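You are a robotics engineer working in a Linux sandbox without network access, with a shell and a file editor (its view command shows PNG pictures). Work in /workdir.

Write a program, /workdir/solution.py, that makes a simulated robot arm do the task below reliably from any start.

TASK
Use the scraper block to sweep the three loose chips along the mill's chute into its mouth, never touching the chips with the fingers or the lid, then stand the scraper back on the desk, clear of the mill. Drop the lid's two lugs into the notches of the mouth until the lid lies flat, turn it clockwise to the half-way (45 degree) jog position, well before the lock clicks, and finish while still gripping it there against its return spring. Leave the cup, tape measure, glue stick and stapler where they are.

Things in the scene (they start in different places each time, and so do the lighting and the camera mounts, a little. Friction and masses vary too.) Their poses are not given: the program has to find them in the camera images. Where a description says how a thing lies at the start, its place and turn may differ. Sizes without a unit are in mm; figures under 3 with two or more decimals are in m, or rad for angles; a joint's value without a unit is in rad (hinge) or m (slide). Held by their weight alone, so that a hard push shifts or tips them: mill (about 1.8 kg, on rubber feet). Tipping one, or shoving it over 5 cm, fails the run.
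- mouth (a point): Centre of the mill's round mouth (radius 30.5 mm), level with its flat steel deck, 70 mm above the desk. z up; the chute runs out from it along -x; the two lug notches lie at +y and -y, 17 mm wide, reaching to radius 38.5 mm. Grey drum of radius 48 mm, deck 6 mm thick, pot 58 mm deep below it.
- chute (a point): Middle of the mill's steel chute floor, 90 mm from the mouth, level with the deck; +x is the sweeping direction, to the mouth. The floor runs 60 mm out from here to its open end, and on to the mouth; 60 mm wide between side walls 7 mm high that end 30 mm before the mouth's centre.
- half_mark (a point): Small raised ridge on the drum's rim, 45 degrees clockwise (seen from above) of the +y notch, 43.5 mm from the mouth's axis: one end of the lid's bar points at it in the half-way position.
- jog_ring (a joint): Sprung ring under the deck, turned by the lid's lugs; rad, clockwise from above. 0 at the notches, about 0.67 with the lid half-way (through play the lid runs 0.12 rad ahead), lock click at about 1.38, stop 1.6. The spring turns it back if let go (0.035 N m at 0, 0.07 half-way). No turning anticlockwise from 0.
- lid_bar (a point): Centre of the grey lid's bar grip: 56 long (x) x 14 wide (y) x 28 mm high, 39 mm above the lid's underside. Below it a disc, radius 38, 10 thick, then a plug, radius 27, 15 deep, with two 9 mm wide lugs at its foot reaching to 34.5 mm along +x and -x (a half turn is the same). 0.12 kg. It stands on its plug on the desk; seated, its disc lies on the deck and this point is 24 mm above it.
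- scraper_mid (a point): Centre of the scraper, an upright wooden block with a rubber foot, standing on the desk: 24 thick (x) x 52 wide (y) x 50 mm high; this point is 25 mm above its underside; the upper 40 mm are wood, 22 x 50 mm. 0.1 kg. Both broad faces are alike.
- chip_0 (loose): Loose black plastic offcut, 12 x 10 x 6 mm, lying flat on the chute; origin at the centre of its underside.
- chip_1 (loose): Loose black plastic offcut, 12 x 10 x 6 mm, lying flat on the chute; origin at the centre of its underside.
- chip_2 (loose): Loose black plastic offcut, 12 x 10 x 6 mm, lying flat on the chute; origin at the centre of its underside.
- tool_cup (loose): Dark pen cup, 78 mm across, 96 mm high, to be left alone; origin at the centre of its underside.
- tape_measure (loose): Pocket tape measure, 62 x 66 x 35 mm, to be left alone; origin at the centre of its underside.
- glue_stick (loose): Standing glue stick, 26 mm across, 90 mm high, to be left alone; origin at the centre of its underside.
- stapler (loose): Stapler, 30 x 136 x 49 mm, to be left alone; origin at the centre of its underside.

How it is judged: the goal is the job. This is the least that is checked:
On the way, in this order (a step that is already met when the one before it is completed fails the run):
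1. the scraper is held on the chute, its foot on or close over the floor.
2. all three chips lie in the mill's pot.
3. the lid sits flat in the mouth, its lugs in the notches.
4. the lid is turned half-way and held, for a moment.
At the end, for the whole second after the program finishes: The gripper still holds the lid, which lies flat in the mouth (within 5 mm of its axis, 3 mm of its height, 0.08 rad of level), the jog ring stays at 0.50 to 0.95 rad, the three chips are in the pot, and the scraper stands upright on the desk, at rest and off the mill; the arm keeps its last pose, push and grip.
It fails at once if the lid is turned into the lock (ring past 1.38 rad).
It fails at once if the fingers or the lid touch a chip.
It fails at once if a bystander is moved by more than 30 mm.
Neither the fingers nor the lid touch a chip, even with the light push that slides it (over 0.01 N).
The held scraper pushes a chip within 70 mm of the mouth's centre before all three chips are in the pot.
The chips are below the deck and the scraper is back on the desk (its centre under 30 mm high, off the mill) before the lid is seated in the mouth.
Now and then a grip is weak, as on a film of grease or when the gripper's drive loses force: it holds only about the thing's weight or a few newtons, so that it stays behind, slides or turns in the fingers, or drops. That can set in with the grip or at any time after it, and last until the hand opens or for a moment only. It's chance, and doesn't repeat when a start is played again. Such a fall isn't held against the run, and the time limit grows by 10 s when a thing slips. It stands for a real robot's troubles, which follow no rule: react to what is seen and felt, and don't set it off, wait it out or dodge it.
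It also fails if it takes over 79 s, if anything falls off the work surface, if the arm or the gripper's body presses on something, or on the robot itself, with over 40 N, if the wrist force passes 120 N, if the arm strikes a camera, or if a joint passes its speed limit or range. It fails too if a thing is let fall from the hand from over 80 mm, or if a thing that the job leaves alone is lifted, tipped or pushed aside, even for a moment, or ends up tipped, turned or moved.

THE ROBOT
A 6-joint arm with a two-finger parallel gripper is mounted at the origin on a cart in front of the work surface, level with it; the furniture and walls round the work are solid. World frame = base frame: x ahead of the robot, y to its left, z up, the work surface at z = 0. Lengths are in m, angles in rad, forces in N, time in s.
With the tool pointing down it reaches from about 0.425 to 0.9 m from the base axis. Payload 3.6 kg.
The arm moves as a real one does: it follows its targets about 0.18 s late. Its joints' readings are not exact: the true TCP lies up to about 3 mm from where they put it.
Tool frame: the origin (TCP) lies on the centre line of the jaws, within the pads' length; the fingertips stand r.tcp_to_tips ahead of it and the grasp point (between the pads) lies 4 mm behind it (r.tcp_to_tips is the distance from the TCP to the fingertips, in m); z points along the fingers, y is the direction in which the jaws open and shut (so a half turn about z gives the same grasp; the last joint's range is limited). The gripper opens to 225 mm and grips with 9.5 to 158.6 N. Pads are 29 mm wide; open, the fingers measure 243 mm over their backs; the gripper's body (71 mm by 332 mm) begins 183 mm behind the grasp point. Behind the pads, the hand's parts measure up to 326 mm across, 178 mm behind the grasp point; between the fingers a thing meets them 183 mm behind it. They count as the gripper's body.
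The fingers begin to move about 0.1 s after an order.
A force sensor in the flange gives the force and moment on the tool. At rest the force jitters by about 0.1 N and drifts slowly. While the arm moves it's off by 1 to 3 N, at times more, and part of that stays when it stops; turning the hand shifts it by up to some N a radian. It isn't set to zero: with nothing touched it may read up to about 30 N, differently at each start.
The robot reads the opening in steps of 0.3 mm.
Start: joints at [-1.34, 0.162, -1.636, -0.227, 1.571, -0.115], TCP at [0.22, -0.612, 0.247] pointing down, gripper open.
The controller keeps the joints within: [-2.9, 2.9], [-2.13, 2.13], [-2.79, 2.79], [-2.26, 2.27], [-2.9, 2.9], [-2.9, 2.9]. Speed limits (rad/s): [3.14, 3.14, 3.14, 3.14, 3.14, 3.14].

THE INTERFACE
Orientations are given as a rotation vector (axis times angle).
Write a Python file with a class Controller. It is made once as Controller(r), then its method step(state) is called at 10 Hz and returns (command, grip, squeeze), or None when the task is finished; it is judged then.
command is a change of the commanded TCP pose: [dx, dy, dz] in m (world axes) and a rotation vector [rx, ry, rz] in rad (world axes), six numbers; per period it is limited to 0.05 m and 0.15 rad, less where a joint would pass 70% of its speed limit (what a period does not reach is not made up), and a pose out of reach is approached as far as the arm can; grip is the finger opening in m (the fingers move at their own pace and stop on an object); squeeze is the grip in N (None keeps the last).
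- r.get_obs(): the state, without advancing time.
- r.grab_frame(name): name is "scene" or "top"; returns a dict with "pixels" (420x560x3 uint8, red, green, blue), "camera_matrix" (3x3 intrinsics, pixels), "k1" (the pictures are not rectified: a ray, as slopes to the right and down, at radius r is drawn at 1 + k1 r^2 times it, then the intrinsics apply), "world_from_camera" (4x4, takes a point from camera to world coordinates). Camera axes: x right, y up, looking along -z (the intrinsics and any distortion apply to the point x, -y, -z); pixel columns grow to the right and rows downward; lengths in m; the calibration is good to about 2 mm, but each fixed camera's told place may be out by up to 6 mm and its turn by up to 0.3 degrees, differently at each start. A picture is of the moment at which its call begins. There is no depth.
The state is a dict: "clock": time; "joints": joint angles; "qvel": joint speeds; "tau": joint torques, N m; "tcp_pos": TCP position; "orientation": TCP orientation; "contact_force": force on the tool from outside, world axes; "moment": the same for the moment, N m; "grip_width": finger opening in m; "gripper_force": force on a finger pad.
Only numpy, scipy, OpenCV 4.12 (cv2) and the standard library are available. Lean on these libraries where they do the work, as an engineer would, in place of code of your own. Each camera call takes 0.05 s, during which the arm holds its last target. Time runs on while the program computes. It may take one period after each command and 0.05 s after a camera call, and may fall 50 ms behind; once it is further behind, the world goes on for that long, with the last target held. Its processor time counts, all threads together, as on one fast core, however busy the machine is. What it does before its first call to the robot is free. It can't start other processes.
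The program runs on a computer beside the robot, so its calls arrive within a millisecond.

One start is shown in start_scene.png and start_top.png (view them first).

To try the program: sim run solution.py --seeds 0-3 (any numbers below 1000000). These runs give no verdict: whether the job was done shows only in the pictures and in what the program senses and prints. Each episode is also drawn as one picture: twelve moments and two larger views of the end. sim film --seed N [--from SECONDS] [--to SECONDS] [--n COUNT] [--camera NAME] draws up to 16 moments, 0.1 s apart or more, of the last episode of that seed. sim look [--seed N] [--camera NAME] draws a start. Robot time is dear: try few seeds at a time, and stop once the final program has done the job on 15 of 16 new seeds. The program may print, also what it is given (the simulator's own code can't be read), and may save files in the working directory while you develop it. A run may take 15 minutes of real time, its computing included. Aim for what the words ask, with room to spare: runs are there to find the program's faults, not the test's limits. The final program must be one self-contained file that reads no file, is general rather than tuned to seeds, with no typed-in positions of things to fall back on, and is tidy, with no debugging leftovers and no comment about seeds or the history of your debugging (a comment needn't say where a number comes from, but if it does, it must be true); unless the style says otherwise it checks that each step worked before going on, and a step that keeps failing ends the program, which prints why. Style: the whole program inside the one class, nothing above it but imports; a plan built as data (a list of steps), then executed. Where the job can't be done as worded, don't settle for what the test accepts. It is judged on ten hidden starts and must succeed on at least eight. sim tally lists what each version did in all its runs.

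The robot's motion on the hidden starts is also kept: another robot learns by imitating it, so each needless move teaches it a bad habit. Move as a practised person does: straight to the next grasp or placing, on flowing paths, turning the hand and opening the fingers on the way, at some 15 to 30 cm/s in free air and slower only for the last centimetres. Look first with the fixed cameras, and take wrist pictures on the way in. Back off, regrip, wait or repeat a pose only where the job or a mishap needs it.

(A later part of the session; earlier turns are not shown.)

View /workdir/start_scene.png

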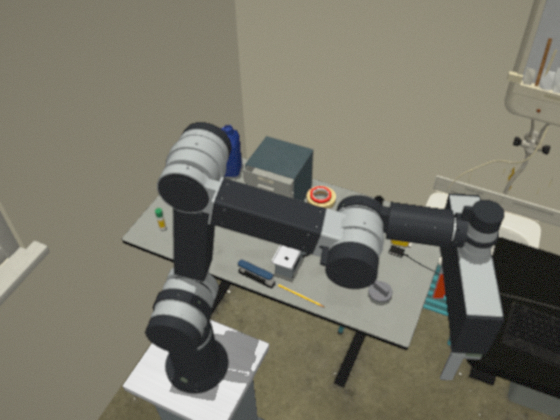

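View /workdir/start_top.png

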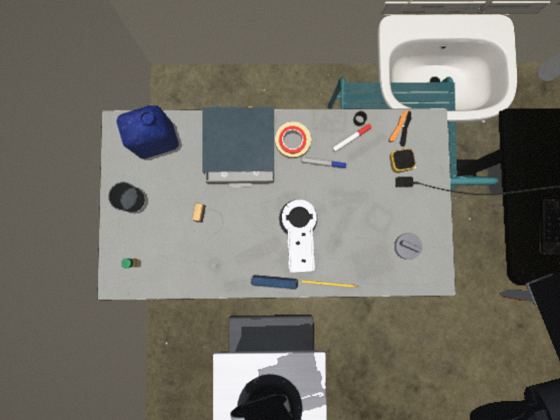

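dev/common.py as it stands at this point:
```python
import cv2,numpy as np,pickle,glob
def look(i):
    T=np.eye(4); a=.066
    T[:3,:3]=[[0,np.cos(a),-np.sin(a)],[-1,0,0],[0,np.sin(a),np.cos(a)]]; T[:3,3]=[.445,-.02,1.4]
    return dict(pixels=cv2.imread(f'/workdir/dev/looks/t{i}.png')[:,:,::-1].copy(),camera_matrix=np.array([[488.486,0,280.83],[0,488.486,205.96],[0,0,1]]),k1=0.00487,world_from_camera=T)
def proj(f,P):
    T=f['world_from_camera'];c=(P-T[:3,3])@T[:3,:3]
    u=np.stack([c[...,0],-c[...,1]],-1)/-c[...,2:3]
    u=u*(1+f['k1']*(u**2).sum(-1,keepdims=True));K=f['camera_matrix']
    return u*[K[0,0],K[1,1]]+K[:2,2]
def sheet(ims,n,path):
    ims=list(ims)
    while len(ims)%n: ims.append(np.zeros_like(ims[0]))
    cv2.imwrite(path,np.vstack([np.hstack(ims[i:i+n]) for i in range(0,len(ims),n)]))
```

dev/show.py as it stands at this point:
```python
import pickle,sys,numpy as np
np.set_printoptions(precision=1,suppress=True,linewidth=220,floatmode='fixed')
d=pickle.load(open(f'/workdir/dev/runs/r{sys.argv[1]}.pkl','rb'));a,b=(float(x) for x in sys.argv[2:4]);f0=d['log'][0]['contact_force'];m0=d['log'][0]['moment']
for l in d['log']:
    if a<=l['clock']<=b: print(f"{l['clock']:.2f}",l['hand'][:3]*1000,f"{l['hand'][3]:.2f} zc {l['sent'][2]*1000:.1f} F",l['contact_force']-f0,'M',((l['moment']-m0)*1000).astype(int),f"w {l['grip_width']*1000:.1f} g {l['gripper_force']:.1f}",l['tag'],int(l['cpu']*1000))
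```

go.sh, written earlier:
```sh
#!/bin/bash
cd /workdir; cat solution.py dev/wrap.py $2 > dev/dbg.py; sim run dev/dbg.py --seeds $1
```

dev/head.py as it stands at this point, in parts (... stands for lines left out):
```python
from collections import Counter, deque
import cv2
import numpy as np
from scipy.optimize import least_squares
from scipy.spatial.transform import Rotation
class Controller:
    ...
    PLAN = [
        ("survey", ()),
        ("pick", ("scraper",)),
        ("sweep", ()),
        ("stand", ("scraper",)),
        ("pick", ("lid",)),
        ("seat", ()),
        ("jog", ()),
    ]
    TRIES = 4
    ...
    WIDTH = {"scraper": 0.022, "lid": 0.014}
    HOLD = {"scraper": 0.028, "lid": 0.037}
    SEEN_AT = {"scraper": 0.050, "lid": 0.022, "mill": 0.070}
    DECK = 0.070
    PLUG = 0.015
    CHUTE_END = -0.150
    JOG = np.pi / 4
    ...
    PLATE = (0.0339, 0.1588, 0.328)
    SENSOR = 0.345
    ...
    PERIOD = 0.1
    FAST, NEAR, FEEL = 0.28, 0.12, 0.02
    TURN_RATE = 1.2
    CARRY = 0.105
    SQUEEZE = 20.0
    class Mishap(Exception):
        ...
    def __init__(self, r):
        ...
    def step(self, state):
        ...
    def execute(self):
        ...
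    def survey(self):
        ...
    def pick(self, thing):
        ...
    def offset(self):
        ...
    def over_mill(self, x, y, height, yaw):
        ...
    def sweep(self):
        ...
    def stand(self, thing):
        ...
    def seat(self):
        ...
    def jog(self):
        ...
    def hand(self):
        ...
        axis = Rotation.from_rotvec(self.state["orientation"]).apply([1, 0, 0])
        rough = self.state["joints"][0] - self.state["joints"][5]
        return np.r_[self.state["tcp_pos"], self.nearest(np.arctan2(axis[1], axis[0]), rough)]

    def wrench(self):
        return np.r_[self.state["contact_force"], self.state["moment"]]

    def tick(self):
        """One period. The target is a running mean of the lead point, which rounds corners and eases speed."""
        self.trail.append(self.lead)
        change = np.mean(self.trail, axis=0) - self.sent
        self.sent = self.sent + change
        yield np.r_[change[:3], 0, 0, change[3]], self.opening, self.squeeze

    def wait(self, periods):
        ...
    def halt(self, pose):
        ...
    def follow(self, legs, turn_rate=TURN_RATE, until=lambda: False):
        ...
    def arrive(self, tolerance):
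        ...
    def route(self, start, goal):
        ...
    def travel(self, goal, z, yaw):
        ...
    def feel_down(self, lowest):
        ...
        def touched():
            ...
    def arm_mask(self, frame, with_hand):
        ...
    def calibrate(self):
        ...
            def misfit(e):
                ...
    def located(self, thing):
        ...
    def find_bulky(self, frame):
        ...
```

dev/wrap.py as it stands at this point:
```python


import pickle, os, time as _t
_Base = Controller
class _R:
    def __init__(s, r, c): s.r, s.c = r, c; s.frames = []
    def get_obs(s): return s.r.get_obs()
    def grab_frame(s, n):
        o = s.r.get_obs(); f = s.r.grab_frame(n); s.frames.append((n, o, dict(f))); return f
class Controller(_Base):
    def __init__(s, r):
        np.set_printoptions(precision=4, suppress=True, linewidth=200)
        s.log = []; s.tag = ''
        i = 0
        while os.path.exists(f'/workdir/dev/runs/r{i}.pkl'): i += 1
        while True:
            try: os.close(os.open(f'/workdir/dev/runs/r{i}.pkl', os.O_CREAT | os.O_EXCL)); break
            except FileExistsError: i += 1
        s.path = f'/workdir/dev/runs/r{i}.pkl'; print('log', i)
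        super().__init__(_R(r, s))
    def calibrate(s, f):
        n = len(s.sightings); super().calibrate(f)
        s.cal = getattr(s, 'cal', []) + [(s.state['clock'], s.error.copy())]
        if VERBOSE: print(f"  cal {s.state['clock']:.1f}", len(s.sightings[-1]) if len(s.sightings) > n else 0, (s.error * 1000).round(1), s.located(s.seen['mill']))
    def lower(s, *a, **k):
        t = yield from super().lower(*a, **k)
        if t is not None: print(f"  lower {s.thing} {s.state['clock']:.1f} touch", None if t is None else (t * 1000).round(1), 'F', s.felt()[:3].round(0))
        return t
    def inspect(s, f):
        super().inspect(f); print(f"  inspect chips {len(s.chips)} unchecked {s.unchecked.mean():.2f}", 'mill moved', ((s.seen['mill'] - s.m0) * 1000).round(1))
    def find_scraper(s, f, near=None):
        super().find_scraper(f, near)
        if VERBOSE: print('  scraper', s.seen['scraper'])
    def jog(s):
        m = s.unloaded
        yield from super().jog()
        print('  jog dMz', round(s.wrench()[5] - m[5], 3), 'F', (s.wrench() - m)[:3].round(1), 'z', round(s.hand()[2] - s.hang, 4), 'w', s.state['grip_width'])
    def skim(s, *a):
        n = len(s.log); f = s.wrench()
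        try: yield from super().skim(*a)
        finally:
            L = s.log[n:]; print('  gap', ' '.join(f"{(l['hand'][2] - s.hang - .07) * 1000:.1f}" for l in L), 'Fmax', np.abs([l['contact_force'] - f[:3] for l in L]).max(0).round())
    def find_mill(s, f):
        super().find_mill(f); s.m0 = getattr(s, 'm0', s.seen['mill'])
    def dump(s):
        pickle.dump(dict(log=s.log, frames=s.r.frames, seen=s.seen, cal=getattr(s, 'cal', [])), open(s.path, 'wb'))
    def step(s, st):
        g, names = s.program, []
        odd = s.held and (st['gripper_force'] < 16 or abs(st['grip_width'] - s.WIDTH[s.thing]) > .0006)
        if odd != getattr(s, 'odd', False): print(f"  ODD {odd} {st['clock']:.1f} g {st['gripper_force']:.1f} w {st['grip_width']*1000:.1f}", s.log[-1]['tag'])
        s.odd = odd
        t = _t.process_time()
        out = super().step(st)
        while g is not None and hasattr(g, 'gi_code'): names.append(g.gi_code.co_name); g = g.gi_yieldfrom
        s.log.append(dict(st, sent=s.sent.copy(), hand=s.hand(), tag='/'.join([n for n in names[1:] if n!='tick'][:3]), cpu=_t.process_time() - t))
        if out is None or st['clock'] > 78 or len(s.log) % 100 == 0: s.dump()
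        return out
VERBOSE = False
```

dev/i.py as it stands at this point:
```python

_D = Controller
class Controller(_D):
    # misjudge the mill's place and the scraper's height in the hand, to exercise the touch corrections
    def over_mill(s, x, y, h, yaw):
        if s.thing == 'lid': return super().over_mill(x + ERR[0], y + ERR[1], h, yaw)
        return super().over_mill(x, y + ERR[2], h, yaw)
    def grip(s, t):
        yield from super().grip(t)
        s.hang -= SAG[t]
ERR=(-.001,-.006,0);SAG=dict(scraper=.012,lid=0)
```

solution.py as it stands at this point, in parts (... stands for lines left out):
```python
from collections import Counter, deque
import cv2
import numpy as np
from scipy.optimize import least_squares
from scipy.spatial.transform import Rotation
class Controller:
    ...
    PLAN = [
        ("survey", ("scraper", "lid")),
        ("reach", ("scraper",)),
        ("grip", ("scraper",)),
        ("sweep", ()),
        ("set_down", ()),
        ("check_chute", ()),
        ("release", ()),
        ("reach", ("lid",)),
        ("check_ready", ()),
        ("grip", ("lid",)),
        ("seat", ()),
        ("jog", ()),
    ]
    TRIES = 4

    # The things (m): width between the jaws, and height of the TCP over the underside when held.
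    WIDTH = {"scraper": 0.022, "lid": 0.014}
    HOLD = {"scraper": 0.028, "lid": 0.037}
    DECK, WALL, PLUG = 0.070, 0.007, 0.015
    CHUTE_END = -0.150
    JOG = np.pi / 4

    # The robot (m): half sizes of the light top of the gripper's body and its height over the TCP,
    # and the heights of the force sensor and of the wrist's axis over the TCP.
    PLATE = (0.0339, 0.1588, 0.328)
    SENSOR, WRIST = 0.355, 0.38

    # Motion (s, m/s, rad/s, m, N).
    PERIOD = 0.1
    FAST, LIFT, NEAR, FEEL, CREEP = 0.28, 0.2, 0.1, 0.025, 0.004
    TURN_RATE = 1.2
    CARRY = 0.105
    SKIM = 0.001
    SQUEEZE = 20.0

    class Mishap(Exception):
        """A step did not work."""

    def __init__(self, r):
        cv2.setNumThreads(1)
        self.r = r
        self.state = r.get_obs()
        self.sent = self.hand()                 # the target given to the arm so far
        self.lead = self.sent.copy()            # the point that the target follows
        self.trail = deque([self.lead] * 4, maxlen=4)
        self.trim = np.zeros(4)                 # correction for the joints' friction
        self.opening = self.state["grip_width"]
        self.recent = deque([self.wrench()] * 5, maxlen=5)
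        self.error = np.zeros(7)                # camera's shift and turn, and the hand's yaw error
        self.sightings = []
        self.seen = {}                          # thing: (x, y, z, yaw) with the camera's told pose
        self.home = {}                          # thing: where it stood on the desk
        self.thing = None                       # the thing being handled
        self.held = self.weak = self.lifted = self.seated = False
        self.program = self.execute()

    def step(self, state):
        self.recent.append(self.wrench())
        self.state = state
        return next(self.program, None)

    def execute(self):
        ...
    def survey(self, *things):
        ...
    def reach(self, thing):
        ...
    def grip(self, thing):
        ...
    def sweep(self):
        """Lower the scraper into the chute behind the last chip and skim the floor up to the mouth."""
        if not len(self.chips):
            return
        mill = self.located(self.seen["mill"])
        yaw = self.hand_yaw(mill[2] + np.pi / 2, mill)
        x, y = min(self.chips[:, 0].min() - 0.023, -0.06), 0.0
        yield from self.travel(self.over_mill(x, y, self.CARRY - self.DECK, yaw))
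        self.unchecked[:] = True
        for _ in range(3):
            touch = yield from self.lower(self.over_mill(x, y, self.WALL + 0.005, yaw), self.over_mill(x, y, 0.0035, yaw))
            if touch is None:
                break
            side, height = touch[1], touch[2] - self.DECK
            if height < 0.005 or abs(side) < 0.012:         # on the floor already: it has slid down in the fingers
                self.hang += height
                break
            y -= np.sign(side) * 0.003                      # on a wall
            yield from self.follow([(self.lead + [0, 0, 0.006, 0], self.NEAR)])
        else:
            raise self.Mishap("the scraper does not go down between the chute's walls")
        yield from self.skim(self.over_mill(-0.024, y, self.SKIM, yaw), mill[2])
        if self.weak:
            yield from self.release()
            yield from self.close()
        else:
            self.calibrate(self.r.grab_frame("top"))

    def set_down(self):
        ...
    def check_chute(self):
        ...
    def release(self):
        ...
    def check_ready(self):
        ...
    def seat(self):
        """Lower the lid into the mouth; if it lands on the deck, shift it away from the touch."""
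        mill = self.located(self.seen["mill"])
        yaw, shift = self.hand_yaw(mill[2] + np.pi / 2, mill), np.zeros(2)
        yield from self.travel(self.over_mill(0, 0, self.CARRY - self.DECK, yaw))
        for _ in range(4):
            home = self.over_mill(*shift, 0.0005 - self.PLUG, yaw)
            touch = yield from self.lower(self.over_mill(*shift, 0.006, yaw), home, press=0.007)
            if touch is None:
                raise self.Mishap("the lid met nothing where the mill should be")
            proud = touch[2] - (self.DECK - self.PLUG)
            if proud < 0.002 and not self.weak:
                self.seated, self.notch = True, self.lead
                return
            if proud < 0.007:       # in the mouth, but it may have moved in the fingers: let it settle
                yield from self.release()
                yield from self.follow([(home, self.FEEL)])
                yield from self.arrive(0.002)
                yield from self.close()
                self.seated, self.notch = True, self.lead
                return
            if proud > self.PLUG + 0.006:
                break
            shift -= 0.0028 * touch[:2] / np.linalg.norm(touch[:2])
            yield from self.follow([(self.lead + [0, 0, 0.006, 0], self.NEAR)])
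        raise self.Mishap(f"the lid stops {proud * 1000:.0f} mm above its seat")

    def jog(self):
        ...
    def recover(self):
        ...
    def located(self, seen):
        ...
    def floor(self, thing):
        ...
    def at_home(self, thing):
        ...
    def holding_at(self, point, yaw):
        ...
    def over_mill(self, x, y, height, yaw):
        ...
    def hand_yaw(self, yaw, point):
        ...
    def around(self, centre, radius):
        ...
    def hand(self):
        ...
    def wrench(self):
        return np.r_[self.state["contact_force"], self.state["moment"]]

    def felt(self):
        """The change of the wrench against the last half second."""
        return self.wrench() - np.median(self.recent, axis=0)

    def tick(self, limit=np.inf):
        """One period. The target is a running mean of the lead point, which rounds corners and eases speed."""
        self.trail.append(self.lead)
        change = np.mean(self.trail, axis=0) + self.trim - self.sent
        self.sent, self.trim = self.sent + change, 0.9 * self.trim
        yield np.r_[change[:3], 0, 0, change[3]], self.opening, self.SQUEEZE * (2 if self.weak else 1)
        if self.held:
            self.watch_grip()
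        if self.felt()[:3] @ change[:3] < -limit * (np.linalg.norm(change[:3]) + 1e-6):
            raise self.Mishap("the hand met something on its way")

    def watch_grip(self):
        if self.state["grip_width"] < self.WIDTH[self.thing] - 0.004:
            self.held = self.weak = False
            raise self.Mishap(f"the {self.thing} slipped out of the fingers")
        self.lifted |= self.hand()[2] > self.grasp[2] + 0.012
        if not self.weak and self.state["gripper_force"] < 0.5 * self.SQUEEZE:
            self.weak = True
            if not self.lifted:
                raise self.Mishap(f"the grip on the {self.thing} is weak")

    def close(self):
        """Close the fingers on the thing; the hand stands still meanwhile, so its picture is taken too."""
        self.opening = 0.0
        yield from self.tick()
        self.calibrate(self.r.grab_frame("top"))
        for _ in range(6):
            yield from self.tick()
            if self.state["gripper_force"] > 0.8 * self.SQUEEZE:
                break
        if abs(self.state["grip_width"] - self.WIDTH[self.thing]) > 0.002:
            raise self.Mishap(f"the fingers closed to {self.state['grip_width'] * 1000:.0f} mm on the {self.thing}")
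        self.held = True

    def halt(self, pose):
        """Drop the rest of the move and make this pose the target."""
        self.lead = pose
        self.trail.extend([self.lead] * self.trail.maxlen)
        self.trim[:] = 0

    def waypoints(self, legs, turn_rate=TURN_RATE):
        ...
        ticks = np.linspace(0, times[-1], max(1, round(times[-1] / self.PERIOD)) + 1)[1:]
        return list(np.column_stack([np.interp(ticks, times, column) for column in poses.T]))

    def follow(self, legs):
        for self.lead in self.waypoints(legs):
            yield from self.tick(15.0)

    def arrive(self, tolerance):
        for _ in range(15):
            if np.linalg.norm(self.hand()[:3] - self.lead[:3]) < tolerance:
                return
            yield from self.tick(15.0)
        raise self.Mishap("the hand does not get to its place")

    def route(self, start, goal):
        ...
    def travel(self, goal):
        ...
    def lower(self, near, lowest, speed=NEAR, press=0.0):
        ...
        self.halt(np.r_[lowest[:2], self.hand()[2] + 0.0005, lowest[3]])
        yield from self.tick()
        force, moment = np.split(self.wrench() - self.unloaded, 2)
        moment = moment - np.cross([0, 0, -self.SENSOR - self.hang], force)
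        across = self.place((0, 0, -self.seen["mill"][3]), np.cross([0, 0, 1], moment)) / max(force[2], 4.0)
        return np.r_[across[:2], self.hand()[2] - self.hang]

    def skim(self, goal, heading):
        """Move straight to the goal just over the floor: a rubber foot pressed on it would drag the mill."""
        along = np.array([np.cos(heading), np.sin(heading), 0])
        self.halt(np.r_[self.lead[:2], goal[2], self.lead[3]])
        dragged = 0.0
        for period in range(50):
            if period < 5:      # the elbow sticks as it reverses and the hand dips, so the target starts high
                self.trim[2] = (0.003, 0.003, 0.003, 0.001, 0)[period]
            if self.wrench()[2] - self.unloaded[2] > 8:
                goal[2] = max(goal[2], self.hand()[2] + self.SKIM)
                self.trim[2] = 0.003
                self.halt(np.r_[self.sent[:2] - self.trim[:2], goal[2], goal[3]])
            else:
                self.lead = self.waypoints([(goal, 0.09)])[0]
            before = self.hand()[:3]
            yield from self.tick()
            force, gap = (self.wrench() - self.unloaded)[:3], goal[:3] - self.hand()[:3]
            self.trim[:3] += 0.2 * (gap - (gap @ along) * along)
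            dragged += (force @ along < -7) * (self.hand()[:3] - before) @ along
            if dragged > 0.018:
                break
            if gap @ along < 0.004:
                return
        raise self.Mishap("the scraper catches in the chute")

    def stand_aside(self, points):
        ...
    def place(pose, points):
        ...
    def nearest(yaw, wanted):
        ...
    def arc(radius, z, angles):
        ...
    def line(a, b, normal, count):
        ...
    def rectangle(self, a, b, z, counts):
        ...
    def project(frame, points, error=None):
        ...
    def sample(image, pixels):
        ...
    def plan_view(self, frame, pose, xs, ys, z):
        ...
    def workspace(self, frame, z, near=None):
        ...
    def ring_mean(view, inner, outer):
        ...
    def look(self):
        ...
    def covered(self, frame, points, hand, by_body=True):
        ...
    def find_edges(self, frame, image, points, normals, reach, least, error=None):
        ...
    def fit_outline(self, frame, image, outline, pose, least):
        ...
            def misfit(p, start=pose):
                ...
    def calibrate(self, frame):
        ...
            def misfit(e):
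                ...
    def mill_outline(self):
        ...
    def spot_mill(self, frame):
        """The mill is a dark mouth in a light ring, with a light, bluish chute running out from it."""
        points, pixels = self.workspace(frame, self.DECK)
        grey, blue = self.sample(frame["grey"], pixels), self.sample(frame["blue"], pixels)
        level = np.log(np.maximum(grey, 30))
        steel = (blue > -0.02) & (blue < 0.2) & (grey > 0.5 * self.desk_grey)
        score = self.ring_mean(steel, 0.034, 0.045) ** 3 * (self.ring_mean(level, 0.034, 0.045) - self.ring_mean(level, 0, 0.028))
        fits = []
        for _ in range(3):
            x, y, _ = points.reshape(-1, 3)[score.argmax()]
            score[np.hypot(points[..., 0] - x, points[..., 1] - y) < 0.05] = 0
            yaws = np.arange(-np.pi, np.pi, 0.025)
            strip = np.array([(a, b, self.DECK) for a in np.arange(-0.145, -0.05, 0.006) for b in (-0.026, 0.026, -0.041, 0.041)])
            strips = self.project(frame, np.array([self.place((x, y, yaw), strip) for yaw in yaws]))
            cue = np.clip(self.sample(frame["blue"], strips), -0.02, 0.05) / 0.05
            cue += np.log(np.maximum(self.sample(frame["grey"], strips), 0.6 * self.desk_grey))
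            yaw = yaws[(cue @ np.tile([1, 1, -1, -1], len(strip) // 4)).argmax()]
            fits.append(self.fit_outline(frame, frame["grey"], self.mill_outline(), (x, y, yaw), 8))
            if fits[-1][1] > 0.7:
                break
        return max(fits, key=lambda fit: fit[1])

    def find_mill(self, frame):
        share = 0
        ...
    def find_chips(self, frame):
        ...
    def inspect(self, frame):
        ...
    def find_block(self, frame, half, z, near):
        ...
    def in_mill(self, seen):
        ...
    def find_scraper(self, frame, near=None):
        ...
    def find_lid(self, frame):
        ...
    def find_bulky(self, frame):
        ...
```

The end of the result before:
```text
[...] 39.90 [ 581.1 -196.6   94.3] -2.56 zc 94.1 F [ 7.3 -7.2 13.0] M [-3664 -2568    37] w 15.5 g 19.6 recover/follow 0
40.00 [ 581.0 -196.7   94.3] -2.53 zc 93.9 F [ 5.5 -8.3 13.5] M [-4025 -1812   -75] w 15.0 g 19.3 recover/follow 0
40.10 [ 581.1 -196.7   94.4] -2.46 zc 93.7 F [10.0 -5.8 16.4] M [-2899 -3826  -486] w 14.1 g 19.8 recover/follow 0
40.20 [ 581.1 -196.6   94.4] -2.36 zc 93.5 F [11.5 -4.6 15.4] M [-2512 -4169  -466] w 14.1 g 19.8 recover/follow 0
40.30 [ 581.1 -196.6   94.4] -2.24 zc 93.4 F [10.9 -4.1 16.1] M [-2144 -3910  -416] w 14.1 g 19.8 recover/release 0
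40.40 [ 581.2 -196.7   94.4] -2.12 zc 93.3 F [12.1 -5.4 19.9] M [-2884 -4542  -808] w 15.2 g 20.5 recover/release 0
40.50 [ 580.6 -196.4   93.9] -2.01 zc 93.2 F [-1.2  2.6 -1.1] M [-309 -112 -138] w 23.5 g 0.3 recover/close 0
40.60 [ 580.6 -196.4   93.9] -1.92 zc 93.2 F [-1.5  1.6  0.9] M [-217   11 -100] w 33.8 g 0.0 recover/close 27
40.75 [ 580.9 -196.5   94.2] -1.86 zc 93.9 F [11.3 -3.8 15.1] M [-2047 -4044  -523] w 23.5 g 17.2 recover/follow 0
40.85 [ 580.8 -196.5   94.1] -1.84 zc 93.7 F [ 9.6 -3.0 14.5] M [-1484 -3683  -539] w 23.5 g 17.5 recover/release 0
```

```bash
cd /workdir; python3 - <<'E'
s=open('solution.py').read()
def rep(a,b):
    global s
    assert s.count(a)==1,a
    s=s.replace(a,b)
def between(a,b,new):
    global s
    i=s.index(a);j=s.index(b,i);s=s[:i]+new+s[j:]
rep("    SQUEEZE = 20.0\n","")
rep("SKIM = 0.001\n","SKIM = 0.0013\n")
rep("# Motion (s, m/s, rad/s, m, N).","# Motion (s, m/s, rad/s), and the held thing's height when carried and over the chute's floor (m).")
rep('''    DECK, WALL''','''    # The scraper is held lightly (N), so that it gives before it can drag the mill; the lid must not tilt.
    SQUEEZE = {"scraper": 12.0, "lid": 35.0}
    DECK, WALL''')
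rep("self.opening, self.SQUEEZE * (2 if self.weak else 1)","self.opening, self.SQUEEZE[self.thing] + 20 * self.weak")
rep("0.5 * self.SQUEEZE:","0.55 * self.SQUEEZE[self.thing]:")
rep("0.8 * self.SQUEEZE:","0.8 * self.SQUEEZE[self.thing]:")
rep('''        self.recent.append(self.wrench())
        self.state = state
''','''        self.recent.append(self.wrench())
        moving = np.linalg.norm(state["tcp_pos"] - self.state["tcp_pos"]) > 0.002
        self.free_run = self.free_run + 1 if moving else 0
        self.state = state
''')
rep("        self.error = np.zeros(7) ","        self.free_run = 0                       # periods for which the hand has been under way\n        self.error = np.zeros(7) ")
rep("def tick(self, limit=np.inf):","def tick(self):")
rep('''        if self.felt()[:3] @ change[:3] < -limit * (np.linalg.norm(change[:3]) + 1e-6):
            raise self.Mishap("the hand met something on its way")
''','''
    def guarded_tick(self):
        """One period in free air: a sudden force against the motion is a collision."""
        before, under_way = self.sent[:3], self.free_run >= 4
        yield from self.tick()
        motion = self.sent[:3] - before
        if under_way and self.felt()[:3] @ motion < -12.0 * (np.linalg.norm(motion) + 1e-6):
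            raise self.Mishap("the hand met something on its way")
''')
s=s.replace("self.tick(15.0)","self.guarded_tick()")
rep('''            if np.linalg.norm(self.hand()[:3] - self.lead[:3]) < tolerance:
''','''            if np.linalg.norm((self.hand() - self.lead) * [1, 1, 1, 0.05]) < tolerance:
''')
rep('''    def arrive(self, tolerance):
        for _ in range(15):''','''    def arrive(self, tolerance):
        for _ in range(20):''')
rep('''            yield from self.follow([(self.lead + [0, 0, 0.006, 0], self.NEAR)])
        else:
''','''            yield from self.back_off(self.over_mill(x, y, height + 0.008, yaw))
        else:
''')
between("        for _ in range(4):\n            home =","    def jog",'''        for _ in range(3):
            touch = yield from self.lower(self.over_mill(*shift, 0.006, yaw), self.over_mill(*shift, 0.0005 - self.PLUG, yaw), press=0.007)
            if touch is None:
                raise self.Mishap("the lid met nothing where the mill should be")
            proud = touch[2] - (self.DECK - self.PLUG)
            if proud < 0.0022:
                self.seated, self.notch = True, self.lead
                if self.weak:
                    yield from self.regrip()
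                return
            if abs(proud - self.PLUG) > 0.005:
                break
            shift -= 0.003 * touch[:2] / np.linalg.norm(touch[:2])
            yield from self.back_off(self.over_mill(*shift, 0.008, yaw))
        raise self.Mishap(f"the lid stops {proud * 1000:.0f} mm above its seat")

''')
rep('''        if self.weak:
            yield from self.release()
            yield from self.close()
        else:''','''        if self.weak:
            yield from self.regrip()
        else:''')
rep('''            yield from self.release()
            if not self.seated:
                return ("grip", (self.thing,))
            yield from self.close()
            return ("jog", ())
''','''            if self.seated:
                yield from self.regrip()
                return ("jog", ())
            yield from self.release()
            return ("grip", (self.thing,))
''')
rep('''    def halt(self, pose):''','''    def regrip(self):
        yield from self.release()
        yield from self.close()

    def halt(self, pose):''')
rep('''    def skim(self''','''    def back_off(self, goal):
        """Lift clear of a touch, then shift to the goal."""
        self.halt(np.r_[self.lead[:2], goal[2], self.lead[3]])
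        yield from self.arrive(0.005)
        yield from self.follow([(goal, self.FEEL)])
        yield from self.arrive(0.002)

    def skim(self''')
between("        dragged = 0.0","            before = self.hand()",'''        dragged = 0.0
        for period in range(50):
            if self.wrench()[2] - self.unloaded[2] > 6:     # on the floor: stop, and lift until it is free
                relief = min(max(self.trim[2], 0.002) + 0.0015, 0.007)
                goal[2] = max(goal[2], min(self.hand()[2] + self.SKIM, goal[2] + 0.002))
                self.halt(np.r_[self.hand()[:2], goal[2:]])
                self.trim[2] = relief
            else:
                self.lead = self.waypoints([(goal, 0.09)])[0]
                if period < 5:      # the elbow sticks as it reverses and the hand dips, so the target starts high
                    self.trim[2] = (0.0035, 0.0035, 0.0035, 0.0015, 0)[period]
''')
open('solution.py','w').write(s)
s=open('dev/wrap.py').read()
s=s.replace("st['gripper_force'] < 16","st['gripper_force'] < .8*s.SQUEEZE[s.thing]")
open('dev/wrap.py','w').write(s)
E
f(){ grep -v -e '^  printed' -e drawn -e '^1 run' | sed 's/peaks.*: {/{/'; }
(cat dev/inj1.py; echo "ERR=(.005,.003,.007);SAG=dict(scraper=0,lid=0)") > dev/i.py; dev/go.sh 211 dev/i.py | f
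(cat dev/inj1.py; echo "ERR=(0,0,0);SAG=dict(scraper=.003,lid=0)") > dev/i.py; dev/go.sh 211 dev/i.py | f
(cat dev/inj1.py; echo "ERR=(-.001,-.006,0);SAG=dict(scraper=.012,lid=0)") > dev/i.py; dev/go.sh 203 dev/i.py | f
```

```text
seed 211: ran (24.22 s, 0.12 s of it while the program computed)
  {'wrist_N': 27.9, 'joint_speed': 0.4}
    log 24
      lower scraper 4.9 touch [22.2 31.6 75.9] F [-7. -0. 10.]
      gap 4.5 4.2 3.3 2.2 3.4 2.9 1.2 0.8 1.1 1.9 2.9 2.8 2.1 1.6 1.3 1.2 1.2 1.2 Fmax [2. 2. 2.]
      inspect chips 0 unchecked 0.00 mill moved [ 0.1  0.   0.  -5.6]
      inspect chips 0 unchecked 0.00 mill moved [ 0.1 -0.   0.  -0.5]
      lower lid 18.8 touch [14.1 12.8 69.6] F [-5.  3. 26.]
      lower lid 21.2 touch [20.5 15.7 54.9] F [-8.  3. 12.]
      jog dMz 0.216 F [0.  1.1 6.7] z 0.0549 w 0.013850000000000001
    Done: the lid is held at the jog position.
seed 211: ran (21.17 s, 0.17 s of it while the program computed)
  {'wrist_N': 27.96, 'joint_speed': 0.4}
    log 25
      gap 4.9 4.4 3.3 3.1 3.1 3.3 4.1 4.9 5.4 5.5 5.2 5.0 5.2 5.6 5.6 4.9 4.5 4.2 4.2 4.2 4.3 4.3 Fmax [5. 2. 8.]
      lower scraper 9.2 touch [  5.  -10.7   2.4] F [-8. 10. 25.]
      inspect chips 0 unchecked 0.00 mill moved [ 0.1 -0.   0.  -7.1]
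      inspect chips 0 unchecked 0.00 mill moved [-0. -0.  0.  0.]
      lower lid 18.2 touch [-40.8  10.8  55. ] F [-0.  1.  7.]
      jog dMz 0.219 F [ 0.2 -3.1  9.3] z 0.055 w 0.013850000000000001
    Done: the lid is held at the jog position.
seed 203: ran (25.42 s, 0.12 s of it while the program computed)
  {'wrist_N': 27.57, 'joint_speed': 0.27}
    log 26
      lower scraper 6.9 touch [10.  -6.2 78.4] F [-14.   5.  23.]
      gap 0.0 -0.1 -0.0 0.2 2.0 4.2 2.6 2.0 1.5 1.3 1.5 2.1 2.6 1.9 1.5 1.2 1.1 1.1 Fmax [17.  6. 24.]
      inspect chips 0 unchecked 0.00 mill moved [-0.2  0.   0.   2. ]
      inspect chips 0 unchecked 0.00 mill moved [-0.2  0.   0.   2. ]
      lower lid 17.6 touch [ 20.7 -25.1  69. ] F [-4.  4. 27.]
      lower lid 20.0 touch [ -1.9 -43.   68.3] F [-2.  2. 17.]
      lower lid 22.4 touch [-13.3  35.4  55.5] F [-1.  1.  7.]
      jog dMz -0.198 F [3.2 0.4 9.8] z 0.0554 w 0.013850000000000001
    Done: the lid is held at the jog position.
```

```bash
cd /workdir; cat > dev/inj2.py <<'E'

_D = Controller
class Controller(_D):
    # let go once, for a moment, to exercise the recovery
    def step(s, st):
        out = super().step(st)
        tag = s.log[-1]['tag']
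        s.n = getattr(s, 'n', 0) + tag.startswith(PHASE)
        if out is not None and tag.startswith(PHASE) and AT <= s.n < AT + LEN:
            print('  letting go', round(st['clock'], 1), s.hand())
            return out[0], s.WIDTH[s.thing] + .008, out[2]
        return out
E
f(){ grep -v -e '^  printed' -e '^1 run' -e gap | sed 's/peaks.*: {/{/'; }
t(){ (cat dev/inj2.py; echo "PHASE='$2';AT=$3;LEN=$4") > dev/i.py; dev/go.sh $1 dev/i.py | f; }
t 202 sweep/travel 13 3; t 200 set_down/travel 1 6; t 205 seat/travel 13 3; t 210 set_down/travel 12 3
```

```text
seed 202: ran (18.15 s, 0.35 s of it while the program computed)
  {'wrist_N': 10.86, 'joint_speed': 0.45}
    log 27
      letting go 6.3 [ 0.4445  0.1792  0.1341 -1.225 ]
      letting go 6.5 [ 0.4433  0.1517  0.1344 -1.2587]
      ODD True 6.5 g 0.0 w 28.3 sweep/travel/follow
      letting go 6.5 [ 0.4422  0.124   0.1346 -1.2927]
    7.0 s, sweep: the scraper slipped out of the fingers
      ODD False 7.0 g 0.0 w 1.1 recover/stand_aside/travel
    11.2 s, grip: the fingers closed to 1 mm on the scraper
    13.4 s, recover: the scraper cannot be seen standing
    14.3 s, recover: the scraper cannot be seen standing
    15.8 s, recover: the scraper cannot be seen standing
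    16.8 s, recover: the scraper cannot be seen standing
    Stopped: recover failed 4 times.
seed 202 drawn, picture: /workdir/pics/film_31_202.png
seed 200: ran (13.43 s, 0.23 s of it while the program computed)
  {'wrist_N': 8.13, 'joint_speed': 0.34}
    log 28
      letting go 7.5 [ 0.5481 -0.1949  0.1021 -1.287 ]
      letting go 7.6 [ 0.5496 -0.1941  0.1022 -1.2871]
      ODD True 7.7 g 0.0 w 28.3 set_down/travel/follow
      letting go 7.7 [ 0.5492 -0.1937  0.1026 -1.2879]
      letting go 7.8 [ 0.5483 -0.1934  0.1068 -1.2945]
      letting go 7.9 [ 0.5463 -0.1979  0.1151 -1.3222]
      letting go 8.0 [ 0.5413 -0.2075  0.1235 -1.3773]
    8.4 s, set_down: the scraper slipped out of the fingers
      ODD False 8.5 g 0.0 w 1.1 recover/stand_aside/travel
    9.4 s, recover: the scraper cannot be seen standing
    10.3 s, recover: the scraper cannot be seen standing
    11.2 s, recover: the scraper cannot be seen standing
    12.1 s, recover: the scraper cannot be seen standing
    Stopped: recover failed 4 times.
seed 200 drawn, picture: /workdir/pics/film_32_200.png
seed 205: ran (34.89 s, 0.34 s of it while the program computed)
  {'wrist_N': 10.8, 'joint_speed': 0.43}
    log 29
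      inspect chips 0 unchecked 0.72 mill moved [0. 0. 0. 0.]
      inspect chips 0 unchecked 0.00 mill moved [ 0.  -0.   0.  -0.3]
      letting go 13.9 [ 0.5151  0.0153  0.1397 -1.8974]
      letting go 14.0 [ 0.5195 -0.0125  0.1414 -1.8624]
      ODD True 14.1 g 0.0 w 20.2 seat/travel/follow
      letting go 14.1 [ 0.5234 -0.0405  0.1418 -1.827 ]
    14.5 s, seat: the lid slipped out of the fingers
      ODD False 14.6 g 0.0 w 0.6 recover/stand_aside/travel
    14.6 s, recover: the hand met something on its way
    15.8 s, recover: the lid cannot be seen standing on the desk
    19.9 s, reach: the hand does not get to its place
    24.6 s, reach: the hand does not get to its place
    29.1 s, reach: the hand does not get to its place
    33.6 s, reach: the hand does not get to its place
    Stopped: reach failed 4 times.
seed 205 drawn, picture: /workdir/pics/film_33_205.png
seed 210: ran (16.82 s, 0.12 s of it while the program computed)
  {'wrist_N': 7.71, 'joint_speed': 0.21}
    log 30
      letting go 10.7 [ 0.5207  0.0318  0.1379 -1.2311]
      letting go 10.8 [ 0.5123  0.0588  0.1381 -1.2106]
      ODD True 10.9 g 0.0 w 28.3 set_down/travel/follow
      letting go 10.9 [ 0.5057  0.0863  0.1382 -1.1898]
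    11.3 s, set_down: the scraper slipped out of the fingers
      ODD False 11.4 g 0.0 w 1.1 recover/stand_aside/travel
    12.2 s, recover: the scraper cannot be seen standing
    13.1 s, recover: the scraper cannot be seen standing
    14.5 s, recover: the scraper cannot be seen standing
    15.5 s, recover: the scraper cannot be seen standing
    Stopped: recover failed 4 times.
seed 210 drawn, picture: /workdir/pics/film_34_210.png
```

```bash
cd /workdir/dev; cat > fr2.py <<'E'
from common import *
import sys
o=[]
for r,ts in ((27,(8,99)),(28,(9,99)),(29,(15,99)),(30,(12,99))):
    d=pickle.load(open(f'runs/r{r}.pkl','rb'))
    for t in ts:
        F=[x for x in d['frames'] if x[1]['clock']>t] or d['frames'][-1:]
        im=cv2.resize(F[0][2]['pixels'][120:320,110:430,::-1],None,fx=2.8,fy=2.8,interpolation=2)
        cv2.putText(im,f"{r} {F[0][1]['clock']:.1f}",(5,20),0,.7,(0,0,255),2);o.append(im)
sheet(o,2,'a.png')
E
python3 fr2.py; python3 show.py 29 14.2 20 | cut -c1-150
```

View /workdir/dev/a.png

```text
14.22 [527.3 -68.5 142.0] -1.79 zc 142.6 F [-2.1  0.5 -0.4] M [46 92 19] w 21.9 g 0.0 seat/travel/follow 0
14.32 [531.2 -96.5 142.1] -1.76 zc 142.6 F [-1.7 -0.1  0.8] M [ 57 105  -8] w 21.9 g 0.0 seat/travel/follow 1
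14.43 [ 535.2 -124.7  142.2] -1.72 zc 142.6 F [-2.9  0.5 -0.1] M [ 88 131 -17] w 13.6 g 0.0 seat/travel/follow 1
14.53 [ 538.9 -152.7  142.2] -1.68 zc 144.1 F [-1.3  1.3  0.7] M [38 98 -7] w 2.5 g 0.0 recover/stand_aside/travel 15
14.62 [ 541.9 -175.6  142.4] -1.66 zc 144.3 F [  1.7 -12.9  -0.8] M [-1530  -183     1] w 0.6 g 0.0 recover/stand_aside/travel 15
14.72 [ 542.4 -172.8  143.2] -1.66 zc 146.2 F [-0.3  2.0 -0.1] M [451 -24 -20] w 8.9 g 0.0 recover/stand_aside/travel 0
14.82 [ 541.7 -171.8  143.3] -1.66 zc 148.1 F [-0.9 -1.6 -2.7] M [-27  91 -21] w 21.6 g 0.0 recover/stand_aside/travel 0
14.93 [ 539.5 -170.0  145.4] -1.66 zc 150.0 F [ 1.1 -4.3  1.5] M [-381  -59  -12] w 33.2 g 0.0 recover/stand_aside/travel 0
15.03 [ 533.9 -159.1  147.4] -1.65 zc 150.0 F [ 1.2 -3.6  1.0] M [-273   -3  -30] w 35.7 g 0.0 recover/stand_aside/travel 0
15.12 [ 526.1 -140.1  149.4] -1.63 zc 150.0 F [ 1.0 -1.6  0.6] M [-116   22  -19] w 36.0 g 0.0 recover/stand_aside/travel 0
15.22 [ 516.8 -116.5  150.6] -1.62 zc 150.0 F [ 1.3 -2.0  0.6] M [-37  22 -15] w 36.0 g 0.0 recover/stand_aside/travel 0
15.32 [506.5 -90.9 151.0] -1.61 zc 150.0 F [ 0.1 -2.0 -1.4] M [  7  55 -38] w 36.0 g 0.0 recover/stand_aside/arrive 0
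15.43 [496.0 -65.1 151.1] -1.60 zc 150.0 F [ 0.1 -0.1  0.2] M [168 110 -17] w 36.0 g 0.0 recover/stand_aside/arrive 0
15.53 [486.7 -42.8 151.1] -1.58 zc 150.0 F [-2.3  2.2 -0.3] M [252 152 -22] w 36.0 g 0.0 recover/stand_aside/arrive 0
15.62 [479.4 -25.7 151.0] -1.58 zc 150.0 F [-0.5  1.8 -0.5] M [260 153 -20] w 36.0 g 0.0 recover/stand_aside/arrive 0
15.72 [474.6 -14.8 150.7] -1.57 zc 150.0 F [-0.6  1.1  0.2] M [273 175 -26] w 36.0 g 0.0 recover/stand_aside/arrive 0
15.82 [472.3  -9.9 150.5] -1.57 zc 150.5 F [-0.8  0.2  0.1] M [155 107 -28] w 36.0 g 0.0 recover/stand_aside/travel 202
16.05 [471.2  -7.7 150.3] -1.57 zc 150.4 F [-0.1 -0.3  0.0] M [ 59  76 -14] w 36.0 g 0.0 recover/stand_aside/travel 0
16.15 [471.0  -7.6 150.2] -1.57 zc 150.3 F [-0.0 -4.0  0.8] M [-380   70  -40] w 36.0 g 0.0 recover/stand_aside/travel 0
16.25 [470.9  -2.0 150.1] -1.55 zc 150.2 F [ 0.1 -3.9  0.2] M [-302   16  -21] w 36.0 g 0.0 recover/stand_aside/travel 0
16.35 [470.7  11.8 151.0] -1.52 zc 150.1 F [ 1.2 -2.1  2.7] M [-242 -144  -29] w 36.0 g 0.0 recover/stand_aside/arrive 0
16.45 [469.1  32.0 151.2] -1.48 zc 150.0 F [ 0.3 -0.7  0.7] M [ 19  49 -32] w 36.0 g 0.0 recover/stand_aside/arrive 0
16.55 [466.7  52.2 151.0] -1.43 zc 150.0 F [-0.2  1.2  0.1] M [155  68 -24] w 36.0 g 0.0 recover/stand_aside/arrive 0
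16.65 [464.6  68.4 151.0] -1.40 zc 150.0 F [-0.9  1.3  1.8] M [216  64 -24] w 36.0 g 0.0 recover/stand_aside/arrive 0
16.75 [462.9  78.9 151.0] -1.38 zc 148.5 F [0.2 1.5 0.8] M [248  69 -21] w 36.0 g 0.0 reach/travel/follow 145
16.90 [462.0  84.3 150.9] -1.37 zc 145.6 F [-0.1  0.2  0.8] M [179  71 -34] w 36.0 g 0.0 reach/travel/follow 0
17.00 [462.0  83.6 150.5] -1.38 zc 141.3 F [-1.7  1.9  1.1] M [303 217  -6] w 41.0 g 0.0 reach/travel/follow 0
17.10 [465.6  76.2 148.5] -1.41 zc 135.4 F [-1.6  2.1  1.9] M [235 134   0] w 41.8 g 0.0 reach/travel/follow 0
17.20 [471.9  62.4 144.6] -1.45 zc 129.6 F [-0.9  3.2  1.9] M [227  74  23] w 42.1 g 0.0 reach/travel/follow 0
17.30 [478.6  43.6 138.2] -1.52 zc 123.8 F [-2.5  2.4  1.2] M [111  43 -11] w 42.1 g 0.0 reach/travel/follow 0
17.40 [484.8  22.5 130.0] -1.59 zc 114.2 F [-1.2  1.3 -1.6] M [ 85 152   7] w 42.1 g 0.0 reach/follow/guarded_tick 35
17.55 [496.2  -6.3 121.5] -1.69 zc 101.0 F [-2.5 -1.8 -0.2] M [ 36 106   0] w 42.1 g 0.0 reach/follow/guarded_tick 0
17.65 [504.3 -22.1 115.9] -1.74 zc 85.2 F [-0.5 -3.1  3.2] M [-35 -38  17] w 42.1 g 0.0 reach/follow/guarded_tick 0
17.75 [512.4 -36.0 107.6] -1.79 zc 68.3 F [-0.8 -0.8  0.1] M [-48 157   7] w 42.1 g 0.0 reach/follow/guarded_tick 0
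17.85 [519.8 -45.9  96.9] -1.82 zc 53.9 F [ 1.9 -3.3  2.7] M [-142  -60   -7] w 42.1 g 0.0 reach/follow/guarded_tick 0
17.95 [521.6 -50.2  81.3] -1.83 zc 44.7 F [ 1.4 -1.7  1.2] M [-21  69  15] w 42.1 g 0.0 reach/arrive/guarded_tick 0
18.05 [521.9 -51.6  66.2] -1.84 zc 39.6 F [-1.1 -0.7 -0.3] M [35 89  6] w 42.1 g 0.0 reach/arrive/guarded_tick 0
18.15 [521.9 -52.0  54.4] -1.84 zc 37.0 F [ 0.3 -0.9  0.7] M [ 75  85 -20] w 42.1 g 0.0 reach/arrive/guarded_tick 0
18.25 [521.8 -52.1  46.4] -1.84 zc 37.0 F [-0.1 -1.3  0.0] M [102  76   0] w 42.1 g 0.0 reach/arrive/guarded_tick 0
18.35 [521.5 -52.2  41.4] -1.84 zc 37.0 F [-0.5  0.0 -0.7] M [98 94 18] w 42.1 g 0.0 reach/arrive/guarded_tick 0
18.45 [521.1 -52.3  39.1] -1.84 zc 37.0 F [-0.6 -0.9  0.4] M [ 70 114   7] w 42.1 g 0.0 reach/arrive/guarded_tick 0
18.55 [520.9 -52.3  38.2] -1.84 zc 37.0 F [-0.5 -1.1  0.7] M [69 98  1] w 42.1 g 0.0 reach/arrive/guarded_tick 0
18.65 [520.8 -52.4  37.8] -1.84 zc 37.0 F [-0.4 -1.2  0.8] M [60 91  8] w 42.1 g 0.0 reach/arrive/guarded_tick 0
18.75 [520.7 -52.4  37.6] -1.84 zc 37.0 F [-0.5 -1.1  0.6] M [ 67  82 -17] w 42.1 g 0.0 reach/arrive/guarded_tick 0
18.85 [520.6 -52.4  37.5] -1.84 zc 37.0 F [-0.4 -1.1  1.0] M [ 67 103  12] w 42.1 g 0.0 reach/arrive/guarded_tick 0
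18.95 [520.6 -52.4  37.4] -1.84 zc 37.0 F [-0.3 -1.2  1.0] M [ 64  81 -11] w 42.1 g 0.0 reach/arrive/guarded_tick 0
19.05 [520.5 -52.4  37.4] -1.84 zc 37.0 F [-0.5 -1.0  1.1] M [ 98  81 -11] w 42.1 g 0.0 reach/arrive/guarded_tick 0
19.15 [520.5 -52.4  37.4] -1.84 zc 37.0 F [-0.2 -1.2  0.9] M [65 76 -7] w 42.1 g 0.0 reach/arrive/guarded_tick 0
19.25 [520.5 -52.4  37.4] -1.84 zc 37.0 F [-0.2 -1.2  0.9] M [ 65  86 -19] w 42.1 g 0.0 reach/arrive/guarded_tick 0
19.35 [520.5 -52.4  37.4] -1.84 zc 37.0 F [-0.4 -1.1  0.9] M [84 77  0] w 42.1 g 0.0 reach/arrive/guarded_tick 0
19.45 [520.5 -52.4  37.3] -1.84 zc 37.0 F [-0.4 -1.1  0.7] M [ 78  94 -15] w 42.1 g 0.0 reach/arrive/guarded_tick 0
19.55 [520.5 -52.4  37.4] -1.84 zc 37.0 F [-0.3 -1.1  1.0] M [47 95  0] w 42.1 g 0.0 reach/arrive/guarded_tick 0
19.65 [520.5 -52.4  37.4] -1.84 zc 37.0 F [-0.4 -1.1  0.8] M [82 87  1] w 42.1 g 0.0 reach/arrive/guarded_tick 0
19.75 [520.4 -52.4  37.3] -1.84 zc 37.0 F [-0.3 -1.1  0.9] M [79 63  9] w 42.1 g 0.0 reach/arrive/guarded_tick 0
19.85 [520.5 -52.4  37.3] -1.84 zc 37.0 F [-0.3 -1.1  0.9] M [73 75 -5] w 42.1 g 0.0 reach/arrive/guarded_tick 0
19.95 [520.5 -52.4  37.4] -1.84 zc 42.2 F [-0.3 -1.2  0.9] M [64 65  4] w 42.1 g 0.0 recover/stand_aside/travel 15
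```

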